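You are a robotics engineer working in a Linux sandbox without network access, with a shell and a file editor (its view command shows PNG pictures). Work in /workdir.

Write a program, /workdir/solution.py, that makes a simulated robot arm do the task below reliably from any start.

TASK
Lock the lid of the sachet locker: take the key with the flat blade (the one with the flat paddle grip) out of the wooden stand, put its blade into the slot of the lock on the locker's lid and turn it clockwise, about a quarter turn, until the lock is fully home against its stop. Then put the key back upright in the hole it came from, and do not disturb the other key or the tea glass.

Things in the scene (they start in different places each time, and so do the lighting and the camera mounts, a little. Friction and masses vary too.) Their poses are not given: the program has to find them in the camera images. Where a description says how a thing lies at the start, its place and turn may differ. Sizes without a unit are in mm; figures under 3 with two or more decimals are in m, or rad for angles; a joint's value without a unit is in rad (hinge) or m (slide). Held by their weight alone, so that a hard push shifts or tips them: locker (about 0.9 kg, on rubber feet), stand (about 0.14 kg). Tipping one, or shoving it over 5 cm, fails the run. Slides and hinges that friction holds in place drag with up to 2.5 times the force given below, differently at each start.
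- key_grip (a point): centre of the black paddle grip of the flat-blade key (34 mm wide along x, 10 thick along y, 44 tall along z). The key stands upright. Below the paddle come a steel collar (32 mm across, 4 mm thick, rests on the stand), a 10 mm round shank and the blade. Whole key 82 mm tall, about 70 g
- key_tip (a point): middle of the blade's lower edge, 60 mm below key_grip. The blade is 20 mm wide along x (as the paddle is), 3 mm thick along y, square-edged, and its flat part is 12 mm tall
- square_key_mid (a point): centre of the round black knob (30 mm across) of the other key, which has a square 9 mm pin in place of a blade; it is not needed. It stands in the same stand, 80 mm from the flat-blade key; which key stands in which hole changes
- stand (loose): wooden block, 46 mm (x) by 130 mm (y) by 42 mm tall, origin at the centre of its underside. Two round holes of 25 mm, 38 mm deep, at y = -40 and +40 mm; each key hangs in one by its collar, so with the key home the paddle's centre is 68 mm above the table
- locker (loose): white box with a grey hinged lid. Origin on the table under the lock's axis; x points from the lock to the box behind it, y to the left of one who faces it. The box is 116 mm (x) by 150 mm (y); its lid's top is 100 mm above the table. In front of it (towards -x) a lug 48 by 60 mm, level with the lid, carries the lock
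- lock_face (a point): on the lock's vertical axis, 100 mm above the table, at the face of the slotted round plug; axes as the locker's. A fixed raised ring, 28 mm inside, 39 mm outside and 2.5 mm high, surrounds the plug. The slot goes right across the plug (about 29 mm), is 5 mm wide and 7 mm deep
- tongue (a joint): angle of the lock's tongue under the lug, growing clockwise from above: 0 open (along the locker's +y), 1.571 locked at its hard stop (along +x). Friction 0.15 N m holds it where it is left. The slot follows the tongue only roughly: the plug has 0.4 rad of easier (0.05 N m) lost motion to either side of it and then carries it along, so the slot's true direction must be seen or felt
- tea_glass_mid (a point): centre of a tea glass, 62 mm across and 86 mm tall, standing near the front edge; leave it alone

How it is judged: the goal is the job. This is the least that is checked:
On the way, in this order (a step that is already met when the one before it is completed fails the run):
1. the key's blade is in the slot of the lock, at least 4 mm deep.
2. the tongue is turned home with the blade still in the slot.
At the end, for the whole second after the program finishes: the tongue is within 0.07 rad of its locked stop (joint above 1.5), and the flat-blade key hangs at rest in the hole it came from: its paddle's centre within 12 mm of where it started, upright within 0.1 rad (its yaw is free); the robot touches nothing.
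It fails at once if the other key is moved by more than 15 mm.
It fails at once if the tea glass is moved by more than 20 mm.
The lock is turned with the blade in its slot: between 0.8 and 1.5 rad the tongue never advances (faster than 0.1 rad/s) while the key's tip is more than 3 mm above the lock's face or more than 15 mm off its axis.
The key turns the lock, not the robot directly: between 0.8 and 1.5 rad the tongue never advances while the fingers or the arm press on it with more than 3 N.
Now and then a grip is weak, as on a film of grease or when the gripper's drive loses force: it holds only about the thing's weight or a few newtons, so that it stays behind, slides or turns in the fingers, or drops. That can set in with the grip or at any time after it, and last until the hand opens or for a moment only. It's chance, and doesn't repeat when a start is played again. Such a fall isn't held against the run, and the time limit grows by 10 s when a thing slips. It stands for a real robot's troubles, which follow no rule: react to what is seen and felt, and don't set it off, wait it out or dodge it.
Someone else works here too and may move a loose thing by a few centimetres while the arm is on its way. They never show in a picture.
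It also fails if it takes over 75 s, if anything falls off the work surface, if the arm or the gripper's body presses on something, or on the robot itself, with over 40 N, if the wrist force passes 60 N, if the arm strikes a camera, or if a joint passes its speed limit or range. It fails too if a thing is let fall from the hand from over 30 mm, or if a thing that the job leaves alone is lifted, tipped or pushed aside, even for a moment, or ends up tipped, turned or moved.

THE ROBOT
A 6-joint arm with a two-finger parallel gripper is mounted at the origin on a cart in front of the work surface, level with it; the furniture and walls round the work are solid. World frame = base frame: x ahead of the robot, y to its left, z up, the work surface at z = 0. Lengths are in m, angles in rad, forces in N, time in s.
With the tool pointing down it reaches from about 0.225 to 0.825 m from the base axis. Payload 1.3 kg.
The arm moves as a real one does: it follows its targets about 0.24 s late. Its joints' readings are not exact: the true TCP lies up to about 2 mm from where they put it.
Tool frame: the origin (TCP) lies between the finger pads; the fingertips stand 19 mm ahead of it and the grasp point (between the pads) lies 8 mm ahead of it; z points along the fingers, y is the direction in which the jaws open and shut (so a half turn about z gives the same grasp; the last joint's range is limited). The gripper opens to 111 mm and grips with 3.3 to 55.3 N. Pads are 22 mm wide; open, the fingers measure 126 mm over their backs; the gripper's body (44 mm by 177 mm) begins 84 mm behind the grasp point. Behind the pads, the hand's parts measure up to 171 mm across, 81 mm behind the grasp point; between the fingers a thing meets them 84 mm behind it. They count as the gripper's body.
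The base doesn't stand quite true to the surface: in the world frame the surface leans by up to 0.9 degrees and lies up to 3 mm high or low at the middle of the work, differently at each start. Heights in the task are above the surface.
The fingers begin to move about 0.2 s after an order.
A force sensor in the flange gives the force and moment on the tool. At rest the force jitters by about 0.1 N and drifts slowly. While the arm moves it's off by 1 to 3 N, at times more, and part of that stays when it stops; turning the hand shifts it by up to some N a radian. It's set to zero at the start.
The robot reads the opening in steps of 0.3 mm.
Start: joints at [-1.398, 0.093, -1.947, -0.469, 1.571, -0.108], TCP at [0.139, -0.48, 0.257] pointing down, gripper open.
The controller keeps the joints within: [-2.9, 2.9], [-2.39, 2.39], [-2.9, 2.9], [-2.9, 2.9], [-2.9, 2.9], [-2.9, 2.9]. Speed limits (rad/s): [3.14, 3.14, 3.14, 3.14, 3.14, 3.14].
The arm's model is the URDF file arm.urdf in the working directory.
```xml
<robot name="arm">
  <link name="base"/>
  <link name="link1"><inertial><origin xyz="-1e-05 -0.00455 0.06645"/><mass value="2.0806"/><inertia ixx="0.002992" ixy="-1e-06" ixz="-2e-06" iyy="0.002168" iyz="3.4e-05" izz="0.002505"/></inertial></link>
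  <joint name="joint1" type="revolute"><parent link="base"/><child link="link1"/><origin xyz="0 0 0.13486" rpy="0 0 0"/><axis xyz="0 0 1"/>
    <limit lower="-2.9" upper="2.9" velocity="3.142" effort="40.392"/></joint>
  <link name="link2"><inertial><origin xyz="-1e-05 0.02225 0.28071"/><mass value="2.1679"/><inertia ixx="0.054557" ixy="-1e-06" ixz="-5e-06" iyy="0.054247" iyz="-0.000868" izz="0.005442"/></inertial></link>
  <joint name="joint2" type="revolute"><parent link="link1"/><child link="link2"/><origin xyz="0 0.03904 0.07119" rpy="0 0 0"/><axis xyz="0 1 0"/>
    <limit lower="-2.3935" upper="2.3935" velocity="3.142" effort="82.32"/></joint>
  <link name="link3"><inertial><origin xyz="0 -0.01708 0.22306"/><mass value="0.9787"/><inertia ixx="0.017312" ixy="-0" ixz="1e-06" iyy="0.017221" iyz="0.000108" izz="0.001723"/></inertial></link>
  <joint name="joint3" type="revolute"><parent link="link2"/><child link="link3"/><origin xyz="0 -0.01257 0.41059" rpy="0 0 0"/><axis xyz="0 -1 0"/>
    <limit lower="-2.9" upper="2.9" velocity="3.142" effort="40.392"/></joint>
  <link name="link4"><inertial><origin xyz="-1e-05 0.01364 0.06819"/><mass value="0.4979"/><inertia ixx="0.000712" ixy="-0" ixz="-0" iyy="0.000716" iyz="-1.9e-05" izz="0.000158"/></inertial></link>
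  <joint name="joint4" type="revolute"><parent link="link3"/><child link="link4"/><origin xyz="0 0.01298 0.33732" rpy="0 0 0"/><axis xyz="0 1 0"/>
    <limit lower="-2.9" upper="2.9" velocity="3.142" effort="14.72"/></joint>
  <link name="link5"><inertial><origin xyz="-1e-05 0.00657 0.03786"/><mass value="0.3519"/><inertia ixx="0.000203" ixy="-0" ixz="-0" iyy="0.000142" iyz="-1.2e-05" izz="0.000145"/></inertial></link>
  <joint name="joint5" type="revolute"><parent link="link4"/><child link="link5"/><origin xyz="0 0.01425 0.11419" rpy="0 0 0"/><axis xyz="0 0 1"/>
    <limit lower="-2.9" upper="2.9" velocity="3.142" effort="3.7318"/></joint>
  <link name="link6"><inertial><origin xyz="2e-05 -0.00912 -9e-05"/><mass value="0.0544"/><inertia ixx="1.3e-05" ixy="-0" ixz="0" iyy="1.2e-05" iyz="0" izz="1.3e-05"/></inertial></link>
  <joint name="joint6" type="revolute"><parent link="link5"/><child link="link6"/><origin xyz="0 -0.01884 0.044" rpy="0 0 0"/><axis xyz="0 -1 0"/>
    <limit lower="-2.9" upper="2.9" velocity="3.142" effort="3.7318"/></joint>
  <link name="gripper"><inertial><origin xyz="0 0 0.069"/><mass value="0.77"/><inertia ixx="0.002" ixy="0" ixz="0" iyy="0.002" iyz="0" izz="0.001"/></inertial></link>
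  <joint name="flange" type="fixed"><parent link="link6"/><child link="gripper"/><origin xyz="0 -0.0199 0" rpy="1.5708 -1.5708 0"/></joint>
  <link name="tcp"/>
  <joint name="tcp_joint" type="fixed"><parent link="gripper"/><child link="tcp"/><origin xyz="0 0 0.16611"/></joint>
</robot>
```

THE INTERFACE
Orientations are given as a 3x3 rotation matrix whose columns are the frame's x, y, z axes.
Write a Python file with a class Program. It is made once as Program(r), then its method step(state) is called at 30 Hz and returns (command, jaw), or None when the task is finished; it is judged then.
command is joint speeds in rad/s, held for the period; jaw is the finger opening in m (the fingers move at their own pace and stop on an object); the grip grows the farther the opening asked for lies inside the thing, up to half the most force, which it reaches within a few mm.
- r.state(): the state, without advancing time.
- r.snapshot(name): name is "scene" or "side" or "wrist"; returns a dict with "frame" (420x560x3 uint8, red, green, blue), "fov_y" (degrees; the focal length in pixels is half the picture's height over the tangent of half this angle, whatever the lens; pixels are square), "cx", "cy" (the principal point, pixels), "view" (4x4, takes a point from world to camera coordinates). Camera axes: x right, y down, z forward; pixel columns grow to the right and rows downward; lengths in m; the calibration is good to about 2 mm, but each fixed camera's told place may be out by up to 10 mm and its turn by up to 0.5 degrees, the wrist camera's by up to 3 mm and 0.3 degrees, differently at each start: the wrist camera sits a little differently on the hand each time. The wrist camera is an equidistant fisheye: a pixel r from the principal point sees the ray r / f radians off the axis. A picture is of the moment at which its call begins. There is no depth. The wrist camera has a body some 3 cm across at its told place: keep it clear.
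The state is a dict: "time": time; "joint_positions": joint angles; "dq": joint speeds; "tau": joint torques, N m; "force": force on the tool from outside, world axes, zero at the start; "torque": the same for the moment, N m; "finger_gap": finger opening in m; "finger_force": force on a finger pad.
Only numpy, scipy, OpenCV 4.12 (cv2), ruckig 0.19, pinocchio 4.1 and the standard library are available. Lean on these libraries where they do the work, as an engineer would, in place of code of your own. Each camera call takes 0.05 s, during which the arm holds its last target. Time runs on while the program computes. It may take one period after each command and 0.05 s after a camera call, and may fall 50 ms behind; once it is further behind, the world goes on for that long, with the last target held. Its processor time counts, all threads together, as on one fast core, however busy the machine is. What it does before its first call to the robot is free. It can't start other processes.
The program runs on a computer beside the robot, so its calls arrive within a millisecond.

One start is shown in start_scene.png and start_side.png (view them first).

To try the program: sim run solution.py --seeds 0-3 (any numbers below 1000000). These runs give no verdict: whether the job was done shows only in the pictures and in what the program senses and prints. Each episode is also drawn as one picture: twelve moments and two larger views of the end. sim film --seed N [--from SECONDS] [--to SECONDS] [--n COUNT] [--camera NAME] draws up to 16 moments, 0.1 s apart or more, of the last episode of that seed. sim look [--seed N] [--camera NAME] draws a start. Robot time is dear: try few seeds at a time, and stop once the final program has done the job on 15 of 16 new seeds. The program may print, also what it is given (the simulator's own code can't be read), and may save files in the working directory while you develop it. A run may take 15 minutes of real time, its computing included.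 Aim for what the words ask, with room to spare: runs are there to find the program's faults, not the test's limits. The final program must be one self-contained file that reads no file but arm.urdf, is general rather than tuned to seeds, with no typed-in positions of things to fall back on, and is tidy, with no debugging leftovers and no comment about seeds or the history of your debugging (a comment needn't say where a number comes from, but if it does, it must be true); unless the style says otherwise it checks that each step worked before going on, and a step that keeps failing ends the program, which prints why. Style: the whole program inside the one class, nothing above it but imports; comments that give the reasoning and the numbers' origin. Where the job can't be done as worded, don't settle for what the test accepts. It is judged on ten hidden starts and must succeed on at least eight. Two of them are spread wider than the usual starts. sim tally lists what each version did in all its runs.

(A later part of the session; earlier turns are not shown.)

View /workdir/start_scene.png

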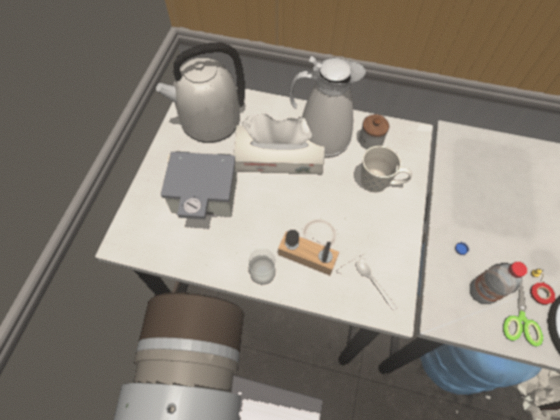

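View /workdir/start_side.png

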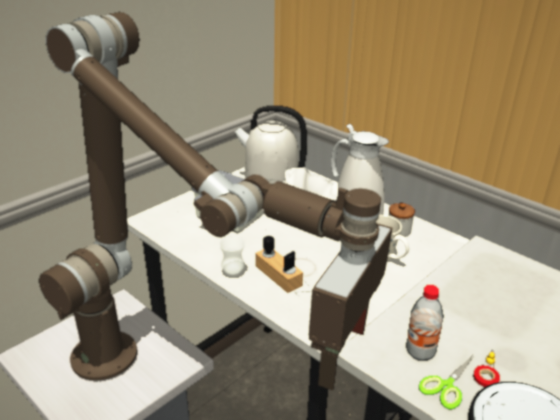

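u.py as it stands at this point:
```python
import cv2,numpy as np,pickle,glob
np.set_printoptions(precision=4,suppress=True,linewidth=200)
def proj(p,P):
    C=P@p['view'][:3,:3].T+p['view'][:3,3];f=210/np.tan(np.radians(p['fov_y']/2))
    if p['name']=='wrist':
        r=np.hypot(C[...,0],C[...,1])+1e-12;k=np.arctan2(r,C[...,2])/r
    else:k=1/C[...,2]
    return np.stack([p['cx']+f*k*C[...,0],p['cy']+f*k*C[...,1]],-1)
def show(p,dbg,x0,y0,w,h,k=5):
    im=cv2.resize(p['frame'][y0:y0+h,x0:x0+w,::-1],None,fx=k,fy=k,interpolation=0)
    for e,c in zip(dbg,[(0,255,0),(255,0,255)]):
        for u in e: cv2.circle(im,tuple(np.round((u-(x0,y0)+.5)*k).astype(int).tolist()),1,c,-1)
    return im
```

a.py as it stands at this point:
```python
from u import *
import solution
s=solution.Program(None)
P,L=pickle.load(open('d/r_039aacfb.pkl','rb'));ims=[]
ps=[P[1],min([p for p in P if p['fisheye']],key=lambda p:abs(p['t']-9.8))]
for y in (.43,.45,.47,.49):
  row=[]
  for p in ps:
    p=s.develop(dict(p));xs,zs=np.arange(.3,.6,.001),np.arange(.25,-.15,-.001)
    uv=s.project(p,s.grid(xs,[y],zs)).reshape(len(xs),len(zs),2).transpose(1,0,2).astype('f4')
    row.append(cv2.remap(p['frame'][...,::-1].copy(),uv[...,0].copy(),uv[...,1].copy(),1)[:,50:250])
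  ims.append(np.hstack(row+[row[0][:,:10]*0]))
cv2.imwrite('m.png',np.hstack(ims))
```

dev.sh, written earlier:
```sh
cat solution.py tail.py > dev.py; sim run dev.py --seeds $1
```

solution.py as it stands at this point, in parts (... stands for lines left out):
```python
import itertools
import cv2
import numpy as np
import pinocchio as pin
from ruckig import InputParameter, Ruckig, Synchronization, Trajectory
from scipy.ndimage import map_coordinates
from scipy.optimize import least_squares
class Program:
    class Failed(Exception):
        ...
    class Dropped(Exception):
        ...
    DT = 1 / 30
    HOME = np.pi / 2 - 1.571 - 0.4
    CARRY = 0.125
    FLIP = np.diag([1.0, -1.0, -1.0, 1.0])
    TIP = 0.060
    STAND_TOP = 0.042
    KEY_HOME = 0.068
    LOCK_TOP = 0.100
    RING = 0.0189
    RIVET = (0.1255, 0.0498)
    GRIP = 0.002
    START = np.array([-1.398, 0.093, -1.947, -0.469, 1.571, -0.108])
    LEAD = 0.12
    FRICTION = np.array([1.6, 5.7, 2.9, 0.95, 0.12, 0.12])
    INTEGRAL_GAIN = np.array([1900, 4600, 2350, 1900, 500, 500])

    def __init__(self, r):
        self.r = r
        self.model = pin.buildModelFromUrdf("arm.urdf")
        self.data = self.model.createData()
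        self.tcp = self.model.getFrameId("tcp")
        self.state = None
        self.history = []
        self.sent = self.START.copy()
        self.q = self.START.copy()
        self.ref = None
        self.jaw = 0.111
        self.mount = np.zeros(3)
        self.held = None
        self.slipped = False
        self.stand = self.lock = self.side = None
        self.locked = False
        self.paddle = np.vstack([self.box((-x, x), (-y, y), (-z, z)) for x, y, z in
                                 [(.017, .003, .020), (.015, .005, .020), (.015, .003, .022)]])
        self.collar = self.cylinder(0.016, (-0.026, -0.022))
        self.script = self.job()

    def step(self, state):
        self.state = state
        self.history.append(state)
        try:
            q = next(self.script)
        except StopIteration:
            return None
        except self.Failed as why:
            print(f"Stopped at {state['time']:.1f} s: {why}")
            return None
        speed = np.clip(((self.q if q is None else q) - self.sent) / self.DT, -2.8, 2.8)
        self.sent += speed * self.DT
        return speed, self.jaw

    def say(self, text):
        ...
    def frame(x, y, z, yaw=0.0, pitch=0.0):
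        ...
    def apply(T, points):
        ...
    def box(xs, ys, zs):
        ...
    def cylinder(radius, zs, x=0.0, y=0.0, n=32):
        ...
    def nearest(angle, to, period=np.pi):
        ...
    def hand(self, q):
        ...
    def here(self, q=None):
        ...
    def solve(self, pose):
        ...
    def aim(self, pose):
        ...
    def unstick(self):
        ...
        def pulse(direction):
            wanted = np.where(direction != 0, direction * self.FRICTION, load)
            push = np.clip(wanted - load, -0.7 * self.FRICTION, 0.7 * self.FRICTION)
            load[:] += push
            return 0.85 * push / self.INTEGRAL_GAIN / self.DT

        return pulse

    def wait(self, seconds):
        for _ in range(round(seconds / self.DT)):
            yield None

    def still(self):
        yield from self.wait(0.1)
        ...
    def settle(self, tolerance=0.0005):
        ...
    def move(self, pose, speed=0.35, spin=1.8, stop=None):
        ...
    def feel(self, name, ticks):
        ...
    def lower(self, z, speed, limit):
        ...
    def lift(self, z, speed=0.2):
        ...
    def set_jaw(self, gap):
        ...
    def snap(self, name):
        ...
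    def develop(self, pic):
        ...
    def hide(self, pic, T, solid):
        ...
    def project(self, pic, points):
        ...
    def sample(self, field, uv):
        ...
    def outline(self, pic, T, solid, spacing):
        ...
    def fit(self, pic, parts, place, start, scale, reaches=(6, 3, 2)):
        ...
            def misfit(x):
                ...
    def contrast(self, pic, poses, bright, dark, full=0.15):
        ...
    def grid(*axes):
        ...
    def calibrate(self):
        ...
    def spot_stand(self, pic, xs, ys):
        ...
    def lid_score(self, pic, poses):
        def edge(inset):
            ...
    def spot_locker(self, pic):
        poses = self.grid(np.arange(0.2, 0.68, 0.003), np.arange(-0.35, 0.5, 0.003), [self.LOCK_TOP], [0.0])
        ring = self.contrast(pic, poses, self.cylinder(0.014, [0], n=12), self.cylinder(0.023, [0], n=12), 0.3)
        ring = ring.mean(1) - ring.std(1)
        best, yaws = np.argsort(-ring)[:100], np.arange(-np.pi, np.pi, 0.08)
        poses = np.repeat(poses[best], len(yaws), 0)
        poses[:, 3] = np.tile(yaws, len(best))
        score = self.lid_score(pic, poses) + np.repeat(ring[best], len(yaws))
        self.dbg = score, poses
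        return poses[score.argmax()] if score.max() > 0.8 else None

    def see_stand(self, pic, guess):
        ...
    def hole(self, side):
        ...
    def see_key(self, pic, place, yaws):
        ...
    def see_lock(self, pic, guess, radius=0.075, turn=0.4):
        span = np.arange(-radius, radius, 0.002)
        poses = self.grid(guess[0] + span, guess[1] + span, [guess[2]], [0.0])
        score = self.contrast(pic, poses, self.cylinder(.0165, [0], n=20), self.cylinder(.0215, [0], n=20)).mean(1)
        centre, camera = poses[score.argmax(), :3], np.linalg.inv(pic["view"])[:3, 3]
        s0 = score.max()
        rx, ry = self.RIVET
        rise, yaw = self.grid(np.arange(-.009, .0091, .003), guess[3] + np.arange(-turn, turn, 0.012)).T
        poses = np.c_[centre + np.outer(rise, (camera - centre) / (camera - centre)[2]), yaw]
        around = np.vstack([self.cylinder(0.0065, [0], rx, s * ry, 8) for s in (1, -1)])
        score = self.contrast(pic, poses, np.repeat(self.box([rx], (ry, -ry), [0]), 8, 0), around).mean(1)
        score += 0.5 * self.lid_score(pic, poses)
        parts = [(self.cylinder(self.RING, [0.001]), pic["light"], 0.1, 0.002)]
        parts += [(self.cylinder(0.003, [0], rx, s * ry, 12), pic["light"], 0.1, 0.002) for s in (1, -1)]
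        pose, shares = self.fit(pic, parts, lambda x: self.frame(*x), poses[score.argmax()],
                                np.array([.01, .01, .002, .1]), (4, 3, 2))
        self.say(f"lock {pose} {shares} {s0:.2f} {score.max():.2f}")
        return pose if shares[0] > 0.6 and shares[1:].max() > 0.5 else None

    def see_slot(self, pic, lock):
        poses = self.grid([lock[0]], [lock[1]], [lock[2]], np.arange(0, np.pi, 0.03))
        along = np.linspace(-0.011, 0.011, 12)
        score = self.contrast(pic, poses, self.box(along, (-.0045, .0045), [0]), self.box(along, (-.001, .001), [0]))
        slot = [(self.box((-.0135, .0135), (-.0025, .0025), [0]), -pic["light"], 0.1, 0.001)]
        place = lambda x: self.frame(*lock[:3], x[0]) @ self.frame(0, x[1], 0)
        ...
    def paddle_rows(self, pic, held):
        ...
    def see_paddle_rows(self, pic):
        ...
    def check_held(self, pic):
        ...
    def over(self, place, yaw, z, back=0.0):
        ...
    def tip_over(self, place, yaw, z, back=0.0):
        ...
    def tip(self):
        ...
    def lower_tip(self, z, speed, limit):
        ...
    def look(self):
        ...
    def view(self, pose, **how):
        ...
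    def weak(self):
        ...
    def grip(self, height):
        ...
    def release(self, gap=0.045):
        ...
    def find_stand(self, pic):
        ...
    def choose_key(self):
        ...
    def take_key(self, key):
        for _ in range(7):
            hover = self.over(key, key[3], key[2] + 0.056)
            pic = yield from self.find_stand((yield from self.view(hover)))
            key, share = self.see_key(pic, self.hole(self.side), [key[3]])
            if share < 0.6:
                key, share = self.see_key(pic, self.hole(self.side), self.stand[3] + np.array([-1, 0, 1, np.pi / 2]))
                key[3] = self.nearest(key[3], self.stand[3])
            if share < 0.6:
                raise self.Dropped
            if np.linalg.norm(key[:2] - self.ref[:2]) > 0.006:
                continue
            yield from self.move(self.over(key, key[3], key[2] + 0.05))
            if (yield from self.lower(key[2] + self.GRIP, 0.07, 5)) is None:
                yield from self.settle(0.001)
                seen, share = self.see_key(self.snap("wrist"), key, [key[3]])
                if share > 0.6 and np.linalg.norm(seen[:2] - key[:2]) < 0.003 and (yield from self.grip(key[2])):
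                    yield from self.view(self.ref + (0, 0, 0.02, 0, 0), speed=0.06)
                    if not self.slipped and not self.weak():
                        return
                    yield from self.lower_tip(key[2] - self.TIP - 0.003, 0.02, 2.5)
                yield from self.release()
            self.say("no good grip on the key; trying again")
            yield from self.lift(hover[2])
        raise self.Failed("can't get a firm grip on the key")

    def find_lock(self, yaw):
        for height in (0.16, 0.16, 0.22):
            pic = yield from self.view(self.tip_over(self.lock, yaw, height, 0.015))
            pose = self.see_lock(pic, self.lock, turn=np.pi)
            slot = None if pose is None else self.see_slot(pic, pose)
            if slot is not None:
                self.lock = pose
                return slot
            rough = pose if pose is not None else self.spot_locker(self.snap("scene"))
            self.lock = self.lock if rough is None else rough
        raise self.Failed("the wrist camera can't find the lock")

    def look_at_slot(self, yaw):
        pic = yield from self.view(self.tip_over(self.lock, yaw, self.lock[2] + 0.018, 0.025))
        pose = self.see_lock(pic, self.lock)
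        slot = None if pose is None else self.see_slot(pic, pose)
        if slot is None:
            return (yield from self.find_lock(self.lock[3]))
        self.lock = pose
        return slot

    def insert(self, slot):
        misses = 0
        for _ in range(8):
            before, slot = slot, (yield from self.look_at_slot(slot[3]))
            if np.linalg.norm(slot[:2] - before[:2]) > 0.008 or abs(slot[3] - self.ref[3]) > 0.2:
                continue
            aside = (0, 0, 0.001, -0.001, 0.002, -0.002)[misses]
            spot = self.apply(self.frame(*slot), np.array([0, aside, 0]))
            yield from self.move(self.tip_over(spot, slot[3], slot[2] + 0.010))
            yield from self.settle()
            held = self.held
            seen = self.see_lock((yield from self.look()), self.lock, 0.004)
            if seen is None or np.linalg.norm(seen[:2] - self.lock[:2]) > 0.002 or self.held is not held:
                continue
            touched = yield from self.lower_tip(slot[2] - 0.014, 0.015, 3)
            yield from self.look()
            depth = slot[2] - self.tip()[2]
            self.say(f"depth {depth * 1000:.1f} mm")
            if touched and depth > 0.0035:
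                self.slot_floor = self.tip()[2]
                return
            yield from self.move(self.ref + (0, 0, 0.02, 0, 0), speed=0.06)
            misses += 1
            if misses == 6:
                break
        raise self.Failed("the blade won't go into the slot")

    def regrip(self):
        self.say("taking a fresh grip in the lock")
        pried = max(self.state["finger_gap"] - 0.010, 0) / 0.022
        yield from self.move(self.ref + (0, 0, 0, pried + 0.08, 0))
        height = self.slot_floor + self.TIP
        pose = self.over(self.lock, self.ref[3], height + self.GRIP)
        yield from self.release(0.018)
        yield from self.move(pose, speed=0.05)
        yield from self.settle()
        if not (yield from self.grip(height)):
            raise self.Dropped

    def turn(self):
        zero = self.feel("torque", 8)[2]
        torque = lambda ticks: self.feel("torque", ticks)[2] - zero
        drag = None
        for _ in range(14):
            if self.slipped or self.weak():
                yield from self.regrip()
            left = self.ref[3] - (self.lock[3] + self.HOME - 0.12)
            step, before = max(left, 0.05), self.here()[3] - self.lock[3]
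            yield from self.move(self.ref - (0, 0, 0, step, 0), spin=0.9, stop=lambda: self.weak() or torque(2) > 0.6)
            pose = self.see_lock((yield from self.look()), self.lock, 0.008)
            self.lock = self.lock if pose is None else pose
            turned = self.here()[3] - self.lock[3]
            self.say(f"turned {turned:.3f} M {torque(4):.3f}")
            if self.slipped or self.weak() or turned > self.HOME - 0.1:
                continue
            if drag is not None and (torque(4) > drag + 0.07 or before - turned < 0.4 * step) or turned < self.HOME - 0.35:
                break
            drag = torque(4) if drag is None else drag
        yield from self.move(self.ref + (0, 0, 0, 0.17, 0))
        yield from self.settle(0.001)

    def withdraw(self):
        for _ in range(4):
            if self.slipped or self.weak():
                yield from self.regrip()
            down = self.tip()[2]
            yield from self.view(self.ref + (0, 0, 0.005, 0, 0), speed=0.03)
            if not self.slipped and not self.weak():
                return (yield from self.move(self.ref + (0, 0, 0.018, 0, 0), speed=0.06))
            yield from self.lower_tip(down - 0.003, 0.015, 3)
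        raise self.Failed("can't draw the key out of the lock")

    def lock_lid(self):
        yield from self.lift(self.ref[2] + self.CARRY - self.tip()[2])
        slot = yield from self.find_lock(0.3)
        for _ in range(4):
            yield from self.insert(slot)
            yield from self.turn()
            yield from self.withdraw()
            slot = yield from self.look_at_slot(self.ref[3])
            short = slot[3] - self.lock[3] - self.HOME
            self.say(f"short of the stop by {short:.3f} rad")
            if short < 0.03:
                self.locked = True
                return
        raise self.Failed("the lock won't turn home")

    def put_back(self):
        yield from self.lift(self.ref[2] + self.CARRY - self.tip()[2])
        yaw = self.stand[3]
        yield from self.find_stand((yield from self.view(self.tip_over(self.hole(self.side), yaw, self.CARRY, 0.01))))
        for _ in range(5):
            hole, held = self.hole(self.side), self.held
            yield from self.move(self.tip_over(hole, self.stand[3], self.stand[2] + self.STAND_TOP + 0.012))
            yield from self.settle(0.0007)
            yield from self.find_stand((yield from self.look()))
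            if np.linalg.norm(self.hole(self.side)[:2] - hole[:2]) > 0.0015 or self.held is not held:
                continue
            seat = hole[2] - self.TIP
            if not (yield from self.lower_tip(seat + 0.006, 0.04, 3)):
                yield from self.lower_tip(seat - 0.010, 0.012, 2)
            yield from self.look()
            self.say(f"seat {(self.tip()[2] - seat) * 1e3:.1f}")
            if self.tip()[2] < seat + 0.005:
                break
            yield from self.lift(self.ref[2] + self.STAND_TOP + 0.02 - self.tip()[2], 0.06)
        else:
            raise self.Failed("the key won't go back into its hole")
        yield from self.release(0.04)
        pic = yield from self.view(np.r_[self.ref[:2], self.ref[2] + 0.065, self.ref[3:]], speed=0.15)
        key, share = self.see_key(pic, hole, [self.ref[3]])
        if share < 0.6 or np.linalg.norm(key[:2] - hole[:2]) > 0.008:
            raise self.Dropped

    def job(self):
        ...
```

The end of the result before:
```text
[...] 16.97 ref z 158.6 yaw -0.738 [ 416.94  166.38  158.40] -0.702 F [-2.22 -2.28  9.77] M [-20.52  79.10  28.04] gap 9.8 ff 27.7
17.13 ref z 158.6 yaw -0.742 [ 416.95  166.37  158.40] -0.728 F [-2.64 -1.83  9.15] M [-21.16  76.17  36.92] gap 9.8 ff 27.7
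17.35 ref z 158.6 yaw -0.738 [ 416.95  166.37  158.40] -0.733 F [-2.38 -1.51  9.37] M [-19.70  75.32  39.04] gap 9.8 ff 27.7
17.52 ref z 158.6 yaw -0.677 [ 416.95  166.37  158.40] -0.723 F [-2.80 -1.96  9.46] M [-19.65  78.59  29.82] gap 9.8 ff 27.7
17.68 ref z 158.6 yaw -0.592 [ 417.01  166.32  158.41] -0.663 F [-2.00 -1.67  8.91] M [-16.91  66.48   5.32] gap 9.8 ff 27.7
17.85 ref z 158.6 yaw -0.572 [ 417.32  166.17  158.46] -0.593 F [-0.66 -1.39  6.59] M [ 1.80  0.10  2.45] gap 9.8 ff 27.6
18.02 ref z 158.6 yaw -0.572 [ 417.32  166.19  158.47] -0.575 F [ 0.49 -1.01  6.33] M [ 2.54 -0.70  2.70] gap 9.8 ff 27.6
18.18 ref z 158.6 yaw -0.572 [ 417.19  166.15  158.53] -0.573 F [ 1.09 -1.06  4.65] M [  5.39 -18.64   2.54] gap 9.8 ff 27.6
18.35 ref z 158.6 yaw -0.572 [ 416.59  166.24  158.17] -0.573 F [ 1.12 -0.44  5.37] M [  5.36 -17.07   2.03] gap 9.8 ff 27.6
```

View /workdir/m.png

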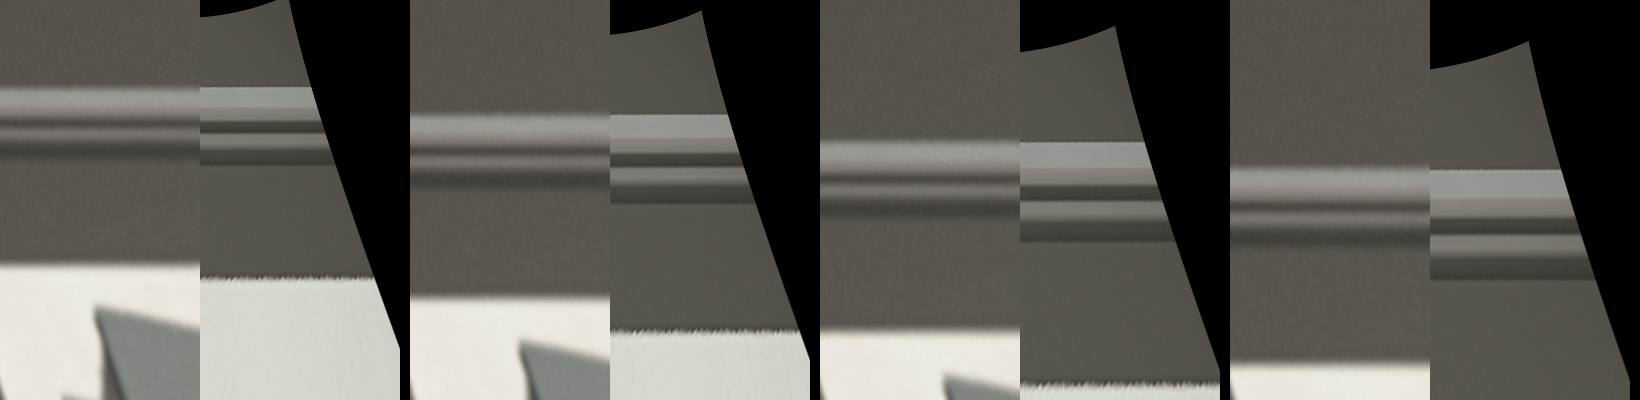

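```bash
cd /workdir; cat > a.py <<'E'
from u import *
import solution
s=solution.Program(None)
P,L=pickle.load(open('d/p1_536254.pkl','rb'));ims=[]
ps=[P[0],P[8],P[5],P[7]]
for y in (.42,.44,.46):
  row=[]
  for p in ps:
    xs,zs=np.arange(.25,.5,.002),np.arange(.25,-.05,-.0005)
    uv=proj(p,s.grid(xs,[y],zs)).reshape(len(xs),len(zs),2).transpose(1,0,2).astype('f4')
    row.append(cv2.remap(p['frame'][...,::-1].copy(),uv[...,0].copy(),uv[...,1].copy(),1))
  ims.append(np.hstack(row+[row[0][:,:10]*0]))
cv2.imwrite('m.png',np.hstack(ims))
E
python3 a.py
```

View /workdir/m.png

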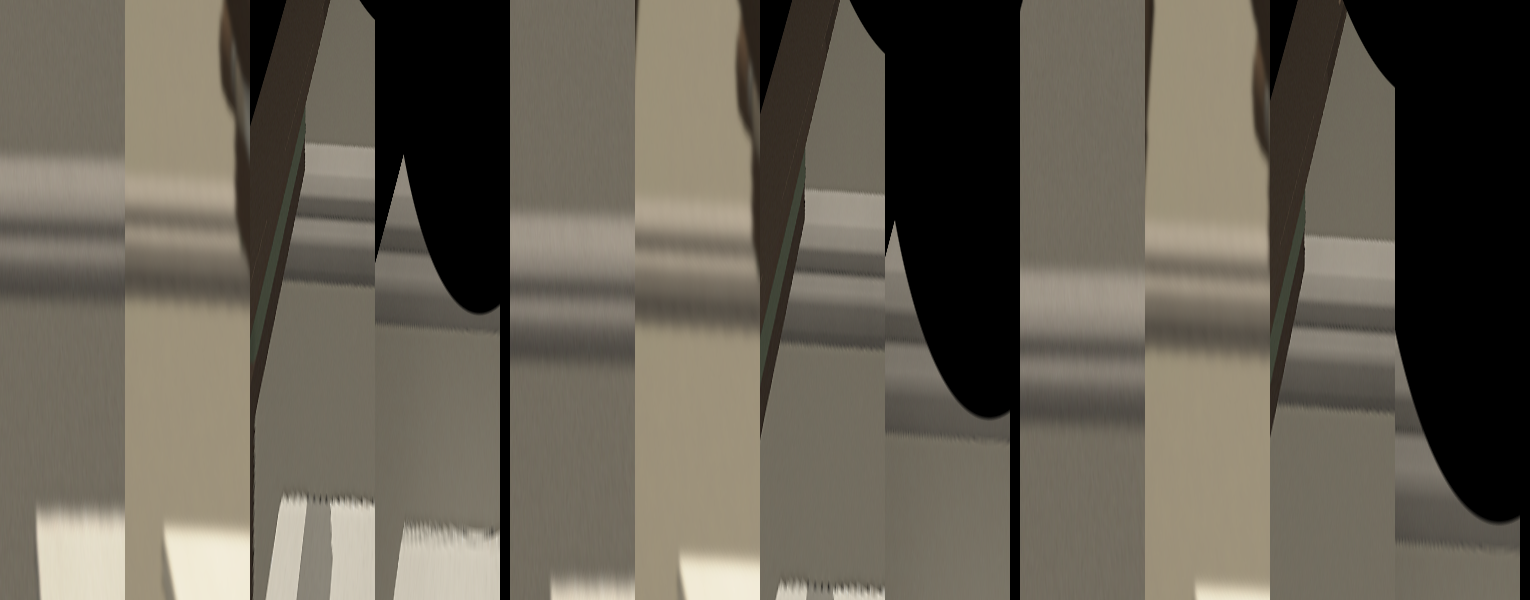

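```bash
cd /workdir; python3 - <<'E'
from u import *
for f in glob.glob('d/r_*'):
    P,L=pickle.load(open(f,'rb'))
    ff=np.array([l[0]['finger_force'] for i,l in enumerate(L) if i>30 and all(m[3]==0 for m in L[i-25:i+1])])
    if len(ff):print(f[4:12],'%.1f %.1f'%(ff.min(),ff.max()),end=' | ')
exec(open('ed.py').read())
cut("        centre, camera = ","        parts += [(self.cylinder(0.003",'''        parts = [(self.cylinder(self.RING, [0.001]), pic["light"], 0.1, 0.002)]
        xy, share = self.fit(pic, parts, lambda x: self.frame(*x, guess[2]), poses[score.argmax(), :2], np.full(2, .01))
        if share[0] < 0.6:
            return None
        centre, camera = np.r_[xy, guess[2]], np.linalg.inv(pic["view"])[:3, 3]
        rise, yaw = self.grid(np.arange(-.010, .0101, .002), guess[3] + np.arange(-turn, turn, 0.008)).T
        poses = np.c_[centre + np.outer(rise, (camera - centre) / (camera - centre)[2]), yaw]
        rx, ry = self.RIVET
        on, around = (np.vstack([self.cylinder(r, [0], rx, s * ry, 8) for s in (1, -1)]) for r in (0.0022, 0.0048))
        score = self.contrast(pic, poses, on, around, 0.2).mean(1)
        poses, score = poses[np.argsort(-score)[:200]], np.sort(score)[::-1][:200]
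        score += 0.3 * self.lid_score(pic, poses)
''')
rep("self.cylinder(0.003, [0], rx","self.cylinder(0.0033, [0], rx")
rep("np.array([.01, .01, .002, .1]), (4, 3, 2))","np.array([.01, .01, .005, .1]), (2, 2, 2))")
rep(" {s0:.2f} {score"," {score")
save()
E
cat > a.py <<'E'
from u import *
import solution,time
s=solution.Program(None);s.state=dict(time=0,finger_force=0);log=[];s.say=log.append
rng=np.random.default_rng(0);bad=0;n=0
for f in glob.glob('d/r_*'):
    P,L=pickle.load(open(f,'rb'));sp=s.develop(dict(P[1]));g=s.spot_locker(sp);o=[]
    for p in P:
        if p['fisheye'] and p['gap']<.011 and np.linalg.norm(p['hand'][:2,3]-g[:2])<.08:
            s.mount=p['mount'];s.held=p['held'];q=s.develop(dict(p));t=time.time()
            if p['hand'][2,3]>.17:
              x=s.see_lock(q,g+np.r_[rng.uniform(-.02,.02,2),0,0],turn=np.pi);n+=1
              sl=None if x is None else s.see_slot(q,x)
              o.append('None' if x is None else '%.1f/%.3f/%s'%(x[2]*1e3,x[3],'None' if sl is None else '%.3f'%(sl[3]-x[3])))
              if x is None:print(f,p['t'],log[-1])
    print(f[4:12],'%.2f'%(time.time()-t),*o)
E
python3 a.py
```

```text
03a3ebff 27.6 27.7 | 040f4258 27.6 27.7 | 03954b9f 27.5 27.6 | 03afcf79 27.6 27.8 | 03bde41e 27.6 27.8 | 04a0df77 27.6 27.7 | 03853ba8 27.5 27.7 | 0412fc7c 27.6 27.8 | 04246f56 27.6 27.7 | 0390cb96 27.6 27.8 | 039aacfb 27.3 27.7 | 03b0c1a5 27.6 27.7 | 03bc227a 27.6 27.7 | 03fba01c 27.6 27.7 | 04136268 27.6 27.7 | 03eaea44 27.6 27.7 | 04005395 27.6 27.7 | 03d17891 27.5 27.6 | 0421c007 27.6 27.7 | 03a3ebff 0.15 106.1/-0.064/1.128 105.7/-0.062/1.126 105.7/-0.061/1.092 105.4/-0.060/-0.405
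040f4258 0.15 103.9/-0.123/1.184 103.9/-0.122/1.192 103.6/-0.124/1.161 104.1/-0.125/-0.398
03954b9f 0.14 104.4/-0.209/1.387 104.3/-0.207/1.390 104.5/-0.207/1.384 104.6/-0.206/1.497 104.8/-0.284/None 104.6/-0.348/None 104.4/-0.349/None 104.6/-0.349/None 104.6/-0.372/None 104.6/-0.416/None 104.6/-0.403/None 104.4/-0.403/-0.397
03afcf79 0.15 104.5/-0.079/1.492 104.3/-0.079/1.487 104.5/-0.078/1.459 103.3/-0.281/-0.403
03bde41e 0.14 101.8/-0.164/1.328 101.9/-0.165/1.329 102.1/-0.166/1.308 102.4/-0.398/-0.404
04a0df77 0.17 99.9/0.011/1.592 100.0/0.010/1.592 100.8/0.013/1.113 100.1/0.011/-0.406
03853ba8 0.14 103.8/-0.113/1.155 103.3/-0.112/1.165 103.8/-0.112/1.116 104.3/-0.115/-0.406
0412fc7c 0.16 97.3/-0.239/1.046 97.9/-0.241/1.049 97.2/-0.239/-0.404
04246f56 0.15 102.2/0.172/0.873 101.4/0.177/0.881 100.8/0.175/0.836 101.2/0.076/-0.404
0390cb96 0.16 102.3/0.139/1.183 102.3/0.139/1.178 102.4/0.140/1.184 102.8/0.140/1.135 101.9/0.034/-0.404
d/r_039aacfb.pkl 21.1167 slot [0.9196 0.0003] [0.6094] rel -0.513
d/r_039aacfb.pkl 21.7667 slot [0.9196 0.0003] [0.6094] rel -0.513
039aacfb 0.17 106.1/-0.138/1.093 104.5/-0.138/1.102 105.4/-0.138/1.098 106.5/-0.139/1.099 106.6/-0.138/1.057 None None 105.6/-0.136/None 106.4/-0.139/None 106.6/-0.172/None 106.4/-0.169/None 106.1/-0.176/-0.398
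03b0c1a5 0.14 101.2/0.138/1.375 101.6/0.139/1.379 101.2/0.139/1.372 102.1/0.140/1.315 102.0/0.135/-0.405
03bc227a 0.16 100.9/-0.232/1.364 101.1/-0.231/1.364 102.1/-0.232/1.320 101.3/-0.235/-0.404 101.4/-0.233/-0.406
03fba01c 0.14 104.6/-0.227/1.204 104.6/-0.230/1.208 104.7/-0.231/1.164 105.1/-0.275/-0.401
04136268 0.14 101.8/0.222/1.557 101.8/0.224/1.553 101.9/0.168/-0.402
03eaea44 0.16 104.2/-0.212/1.319 104.2/-0.212/1.316 104.5/-0.211/1.283 105.3/-0.263/None 103.7/-0.263/-0.404
04005395 0.16 99.4/0.040/1.093 100.3/0.041/1.094 99.8/0.035/1.066 100.2/-0.015/-0.408
03d17891 0.17 105.5/-0.072/1.640 105.6/-0.073/1.637 106.1/-0.075/1.603 105.9/-0.071/-0.404
0421c007 0.14 104.5/-0.177/1.477 104.5/-0.177/1.483 104.9/-0.178/1.485 104.6/-0.176/1.480 104.3/-0.177/1.461 105.1/-0.228/-0.405
```

```bash
cd /workdir; python3 - <<'E'
exec(open('ed.py').read())
rep("RIVET = (0.1255, 0.0498)","RIVET = (0.1258, 0.0499)")
rep("""        speed = np.clip(((self.q if q is None else q) - self.sent) / self.DT, -2.8, 2.8)
""","""        target = np.array(self.q if q is None else q)
        target[4] += self.brace()
        speed = np.clip((target - self.sent) / self.DT, -2.8, 2.8)
""")
rep("""    def wait(self, seconds):""","""    def brace(self):
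        if not self.bracing:
            self.braced *= 0.8
            return self.braced
        error = self.q[4] - self.state["joint_positions"][4]
        self.braced = np.clip(self.braced + 7 * error * self.DT, -0.06, 0.06)
        return self.braced + error

    def wait(self, seconds):""")
rep("        self.locked = False\n","        self.locked = self.bracing = False\n        self.braced = 0.0\n")
cut("    def find_lock(","    def look_at_slot",'''    def lock_view(self, yaw, z, back):
        pose = self.tip_over(self.lock, yaw, z, back)
        pose[1] = min(pose[1], self.lock[1])
        return pose

    def find_lock(self):
        for yaw, z, back in ((0.3, 0.16, 0.02), (0.8, 0.19, 0.04), (0.0, 0.22, 0.0)):
            pic = yield from self.view(self.lock_view(yaw, z, back) - (0, 0.015, 0, 0, 0))
            pose = self.see_lock(pic, self.lock, turn=np.pi)
            self.lock = self.lock if pose is None else pose
            slot = None if pose is None else self.see_slot(pic, pose)
            if slot is not None:
                return slot
        raise self.Failed("the wrist camera can't find the lock")

''')
rep("self.view(self.tip_over(self.lock, yaw, self.lock[2] + 0.018, 0.025))","self.view(self.lock_view(yaw, self.lock[2] + 0.018, 0.025))")
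rep("self.find_lock(self.lock[3])","self.find_lock()")
rep("self.find_lock(0.3)","self.find_lock()")
rep("""            touched = yield from self.lower_tip(slot[2] - 0.014, 0.015, 3)
""","""            touched = yield from self.lower_tip(slot[2] - 0.014, 0.010, 2.2)
""")
rep("""            yield from self.move(self.ref - (0, 0, 0, step, 0), spin=0.9""","""            self.bracing = True
            yield from self.move(self.ref - (0, 0, 0, step, 0), spin=0.9""")
rep("""        yield from self.move(self.ref + (0, 0, 0, 0.17, 0))
        yield from self.settle(0.001)
""","""        yield from self.ease(0.15)
""")
cut("    def regrip(self):","        height = self.slot_floor",'''    def ease(self, angle):
        self.bracing = False
        yield from self.move(self.tip_over(self.lock, self.ref[3] + angle, self.tip()[2]), speed=0.03)
        yield from self.still()

    def regrip(self):
        self.say("taking a fresh grip in the lock")
        yield from self.ease(0.08 + max(self.state["finger_gap"] - 0.010, 0) / 0.022)
''')
cut("    def withdraw(self):","    def lock_lid",'''    def draw(self, rises):
        for rise in rises:
            yield from self.view(self.ref + (0, 0, rise, 0, 0), speed=min(4 * rise + 0.01, 0.12))
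            if self.slipped or self.weak():
                return False
        return True

    def withdraw(self):
        for _ in range(4):
            if self.slipped or self.weak():
                yield from self.regrip()
            if (yield from self.draw([0.005])):
                return (yield from self.draw([0.018]))
            yield from self.lower_tip(self.slot_floor - 0.008, 0.010, 2.2)
        raise self.Failed("can't draw the key out of the lock")

''')
rep("""                    yield from self.view(self.ref + (0, 0, 0.02, 0, 0), speed=0.06)
                    if not self.slipped and not self.weak():
                        return
                    yield from self.lower_tip(key[2] - self.TIP - 0.003, 0.02, 2.5)
""","""                    if (yield from self.draw([0.02, 0.025])):
                        return
                    yield from self.seat_key()
""")
cut("    def put_back(self):","        yield from self.release(0.04)",'''    def seat_key(self):
        for _ in range(5):
            hole, held = self.hole(self.side), self.held
            seat, top = hole[2] - self.TIP, self.stand[2] + self.STAND_TOP
            if self.tip()[2] > top - 0.003:
                yield from self.move(self.tip_over(hole, self.ref[3], top + 0.012))
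                yield from self.settle(0.0007)
                yield from self.find_stand((yield from self.look()))
                if np.linalg.norm(self.hole(self.side)[:2] - hole[:2]) > 0.0015 or self.held is not held:
                    continue
            if self.tip()[2] < seat + 0.008 or not (yield from self.lower_tip(seat + 0.006, 0.04, 3)):
                yield from self.lower_tip(seat - 0.010, 0.012, 2)
            yield from self.look()
            self.say(f"seat {(self.tip()[2] - seat) * 1e3:.1f}")
            if self.tip()[2] < seat + 0.008:
                return
            yield from self.lift(self.ref[2] + top + 0.015 - self.tip()[2], 0.06)
        raise self.Failed("the key won't go back into its hole")

    def put_back(self):
        yield from self.lift(self.ref[2] + self.CARRY - self.tip()[2])
        above = self.tip_over(self.hole(self.side), self.stand[3], self.CARRY, 0.01)
        yield from self.find_stand((yield from self.view(above)))
        yield from self.seat_key()
        hole = self.hole(self.side)
''')
rep("np.arange(-0.35, 0.5, 0.003)","np.arange(-0.3, 0.37, 0.003)")
save()
E
cat > inj.py <<'E'


_Q=Program
class Program(_Q):
    """fault injection for development"""
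    MODE='@MODE@'
    def step(s,st):
        out=super().step(st)
        if out is None:return out
        v,jaw=out;t=st['time']
        if s.held is None:
            if getattr(s,'t0',None) is not None: s.over_=True
            return out
        tip=s.tip();on=False
        if getattr(s,'over_',False):return out
        m=s.MODE
        trig={'stay':tip[2]<.02,'slide':tip[2]>.15,'pry':s.bracing and s.ref[3]-s.lock[3]<.3,'slot':hasattr(s,'slot_floor') and not s.bracing and s.ref[3]-s.lock[3]<-.3,
              'drop':tip[2]>.12 and np.linalg.norm(tip[:2]-s.lock[:2])<.17,'back':s.locked and np.linalg.norm(tip[:2]-s.lock[:2])>.08}[m]
        if trig and getattr(s,'t0',None) is None: s.t0=t;print('INJECT',t)
        if getattr(s,'t0',None) is not None:
            if m in('stay','slot'): jaw=.0108
            if m=='pry': jaw=.0096
            if m=='drop': jaw=.02 if t-s.t0<.5 else jaw
            if m in('slide','back'): jaw=.0103 if t-s.t0<.06 else jaw
        return v,jaw
E
cat > inj.sh <<'E'
cat solution.py tail.py inj.py | sed "s/@MODE@/$1/" > dev.py; sim run dev.py --seeds $2
E
F='grep -v -e key.\[ -e drawn -e .held -e stand.\[ -e lock.\[ -e mount -e slot.\['
for a in 12 18 39 41; do sh dev.sh $a; done > o.txt 2>&1; $F o.txt; grep -e '^seed ..:' -e 'lock \[' o.txt | cut -c1-70
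```

```text
seed 12: ran (32.52 s, 0.12 s of it while the program computed)
  peaks (forces smoothed over 0.04 s; joint_speed as a share of its limit): {'wrist_N': 8.65, 'joint_speed': 0.69}
  printed:
      6.9 s  grip [ 0.1006 -2.217   0.    ]
     15.6 s  depth 7.6 mm
     18.2 s  turned -0.288 M 0.347
     19.0 s  turned -0.501 M 0.348
     19.6 s  turned -0.552 M 0.357
     20.2 s  turned -0.600 M 0.394
     20.8 s  turned -0.607 M 0.412
     23.5 s  short of the stop by 0.002 rad
     29.5 s  seat 0.8
     31.2 s  DONE
    d/r_03bde41e.pkl
1 run
seed 18: ran (31.77 s, 0.17 s of it while the program computed)
  peaks (forces smoothed over 0.04 s; joint_speed as a share of its limit): {'wrist_N': 6.69, 'joint_speed': 0.68}; upsets: ['locker was moved 35 mm at 9.7 s']
  printed:
      6.1 s  grip [-0.2862 -2.1687  0.    ]
     14.8 s  depth 8.1 mm
     17.2 s  turned -0.288 M 0.213
     18.0 s  turned -0.507 M 0.216
     18.6 s  turned -0.557 M 0.219
     19.2 s  turned -0.607 M 0.227
     19.8 s  turned -0.614 M 0.276
     22.6 s  short of the stop by -0.024 rad
     28.7 s  seat -0.0
     30.4 s  DONE
    d/r_0400c4aa.pkl
1 run
seed 39: ran (23.87 s, 0.16 s of it while the program computed)
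  peaks (forces smoothed over 0.04 s; joint_speed as a share of its limit): {'wrist_N': 6.77, 'joint_speed': 0.37}
  printed:
      6.3 s  grip [ 0.0304 -2.2429  0.    ]
     14.8 s  depth 6.6 mm
     17.1 s  turned -0.228 M 0.306
     18.0 s  turned -0.230 M 0.303
     18.9 s  turned -0.231 M 0.309
     19.8 s  turned -0.231 M 0.308
     20.7 s  turned -0.232 M 0.312
     21.6 s  turned -0.233 M 0.320
     22.5 s  turned -0.236 M 0.341
    Stopped at 22.6 s: a pose is beyond a joint's range
    d/r_03b58080.pkl
1 run
seed 41: ran (31.52 s, 0.17 s of it while the program computed)
  peaks (forces smoothed over 0.04 s; joint_speed as a share of its limit): {'wrist_N': 6.75, 'joint_speed': 0.6}; upsets: ['locker was moved 15 mm at 9.6 s']
  printed:
      6.3 s  grip [-0.2752 -2.2759  0.    ]
     15.2 s  depth 6.1 mm
     17.8 s  turned -0.381 M 0.247
     18.5 s  turned -0.502 M 0.245
     19.1 s  turned -0.553 M 0.243
     19.7 s  turned -0.602 M 0.316
     22.5 s  short of the stop by -0.001 rad
     28.5 s  seat 0.8
     30.2 s  DONE
    d/r_03ef4ace.pkl
1 run
seed 12: ran (32.52 s, 0.12 s of it while the program computed)
     11.1 s  lock [ 0.404   0.222   0.1013 -0.1648] [1. 1. 1.] 1.31
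     12.3 s  lock [ 0.4046  0.2213  0.1014 -0.1644] [1.     1.     0.9
     13.4 s  lock [ 0.4045  0.2214  0.1014 -0.1669] [1. 1. 1.] 1.00
     18.2 s  lock [ 0.4019  0.2266  0.1019 -0.378 ] [1. 1. 1.] 1.20
     19.0 s  lock [ 0.402   0.2267  0.1019 -0.3785] [1.     0.9167 1. 
     19.6 s  lock [ 0.4021  0.2267  0.1019 -0.378 ] [1. 1. 1.] 1.19
     20.2 s  lock [ 0.402   0.2268  0.1021 -0.3787] [1. 1. 1.] 1.19
     20.8 s  lock [ 0.4032  0.2248  0.1022 -0.4256] [1. 1. 1.] 1.20
     23.5 s  lock [ 0.4031  0.2247  0.102  -0.4237] [1. 1. 1.] 1.29
seed 18: ran (31.77 s, 0.17 s of it while the program computed)
     10.4 s  lock [ 0.4375  0.2947  0.1038 -0.2147] [0.8438 0.     1. 
     11.5 s  lock [ 0.4376  0.2944  0.1053 -0.2137] [0.9333 1.     1. 
     12.5 s  lock [ 0.4377  0.295   0.1049 -0.2183] [1. 1. 1.] 0.95
     17.2 s  lock [ 0.4345  0.3014  0.1037 -0.4243] [1.   0.25 1.  ] 0
     18.0 s  lock [ 0.4347  0.3013  0.1048 -0.4151] [0.9375 1.     0.3
     18.6 s  lock [ 0.4347  0.3013  0.1047 -0.4149] [1.     1.     0.3
     19.2 s  lock [ 0.4347  0.3012  0.1049 -0.4147] [1.     1.     0.3
     19.8 s  lock [ 0.4359  0.2985  0.1039 -0.4633] [1.     0.4167 1. 
     22.6 s  lock [ 0.4356  0.298   0.1047 -0.4554] [0.96   1.     0.5
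seed 39: ran (23.87 s, 0.16 s of it while the program computed)
     10.7 s  lock [ 0.4517  0.3159  0.1061 -0.1001] [1. 1. 1.] 1.23
     11.9 s  lock [ 0.4521  0.3154  0.1064 -0.1003] [1. 1. 1.] 1.23
     12.7 s  lock [ 0.452   0.3154  0.1065 -0.1005] [1. 1. 1.] 1.18
     17.1 s  lock [ 0.453   0.3155  0.1055 -0.3976] [1. 0. 1.] 0.30
     18.0 s  lock [ 0.4527  0.3157  0.1052 -0.6894] [1. 0. 1.] 0.38
     18.9 s  lock [ 0.4518  0.317   0.1051 -0.9769] [0.9412 0.     1. 
     19.8 s  lock [ 0.4521  0.3164  0.1049 -1.2643] [1. 0. 1.] 0.34
     20.7 s  lock [ 0.452   0.3168  0.1048 -1.5506] [1. 0. 1.] 0.35
     21.6 s  lock [ 0.4523  0.3159  0.1052 -1.836 ] [1. 0. 1.] 0.33
     22.5 s  lock [ 0.4517  0.3163  0.1051 -2.1181] [1. 0. 1.] 0.30
seed 41: ran (31.52 s, 0.17 s of it while the program computed)
     10.7 s  lock [0.3719 0.2766 0.1    0.1613] [1. 1. 1.] 1.23
     12.2 s  lock [0.3735 0.2761 0.1001 0.1635] [1.     1.     0.8333]
     13.2 s  lock [0.3733 0.2761 0.1003 0.1635] [1.   1.   0.75] 0.93
     17.8 s  lock [0.3697 0.2814 0.0996 0.0416] [1. 1. 1.] 1.06
     18.5 s  lock [0.3697 0.2815 0.0995 0.0416] [1. 1. 1.] 1.04
     19.1 s  lock [0.3697 0.2815 0.0994 0.0428] [1. 1. 1.] 1.04
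     19.7 s  lock [0.3698 0.2815 0.0994 0.0424] [1. 1. 1.] 1.06
     22.5 s  lock [0.3693 0.2813 0.0999 0.0419] [1. 1. 1.] 1.13
```

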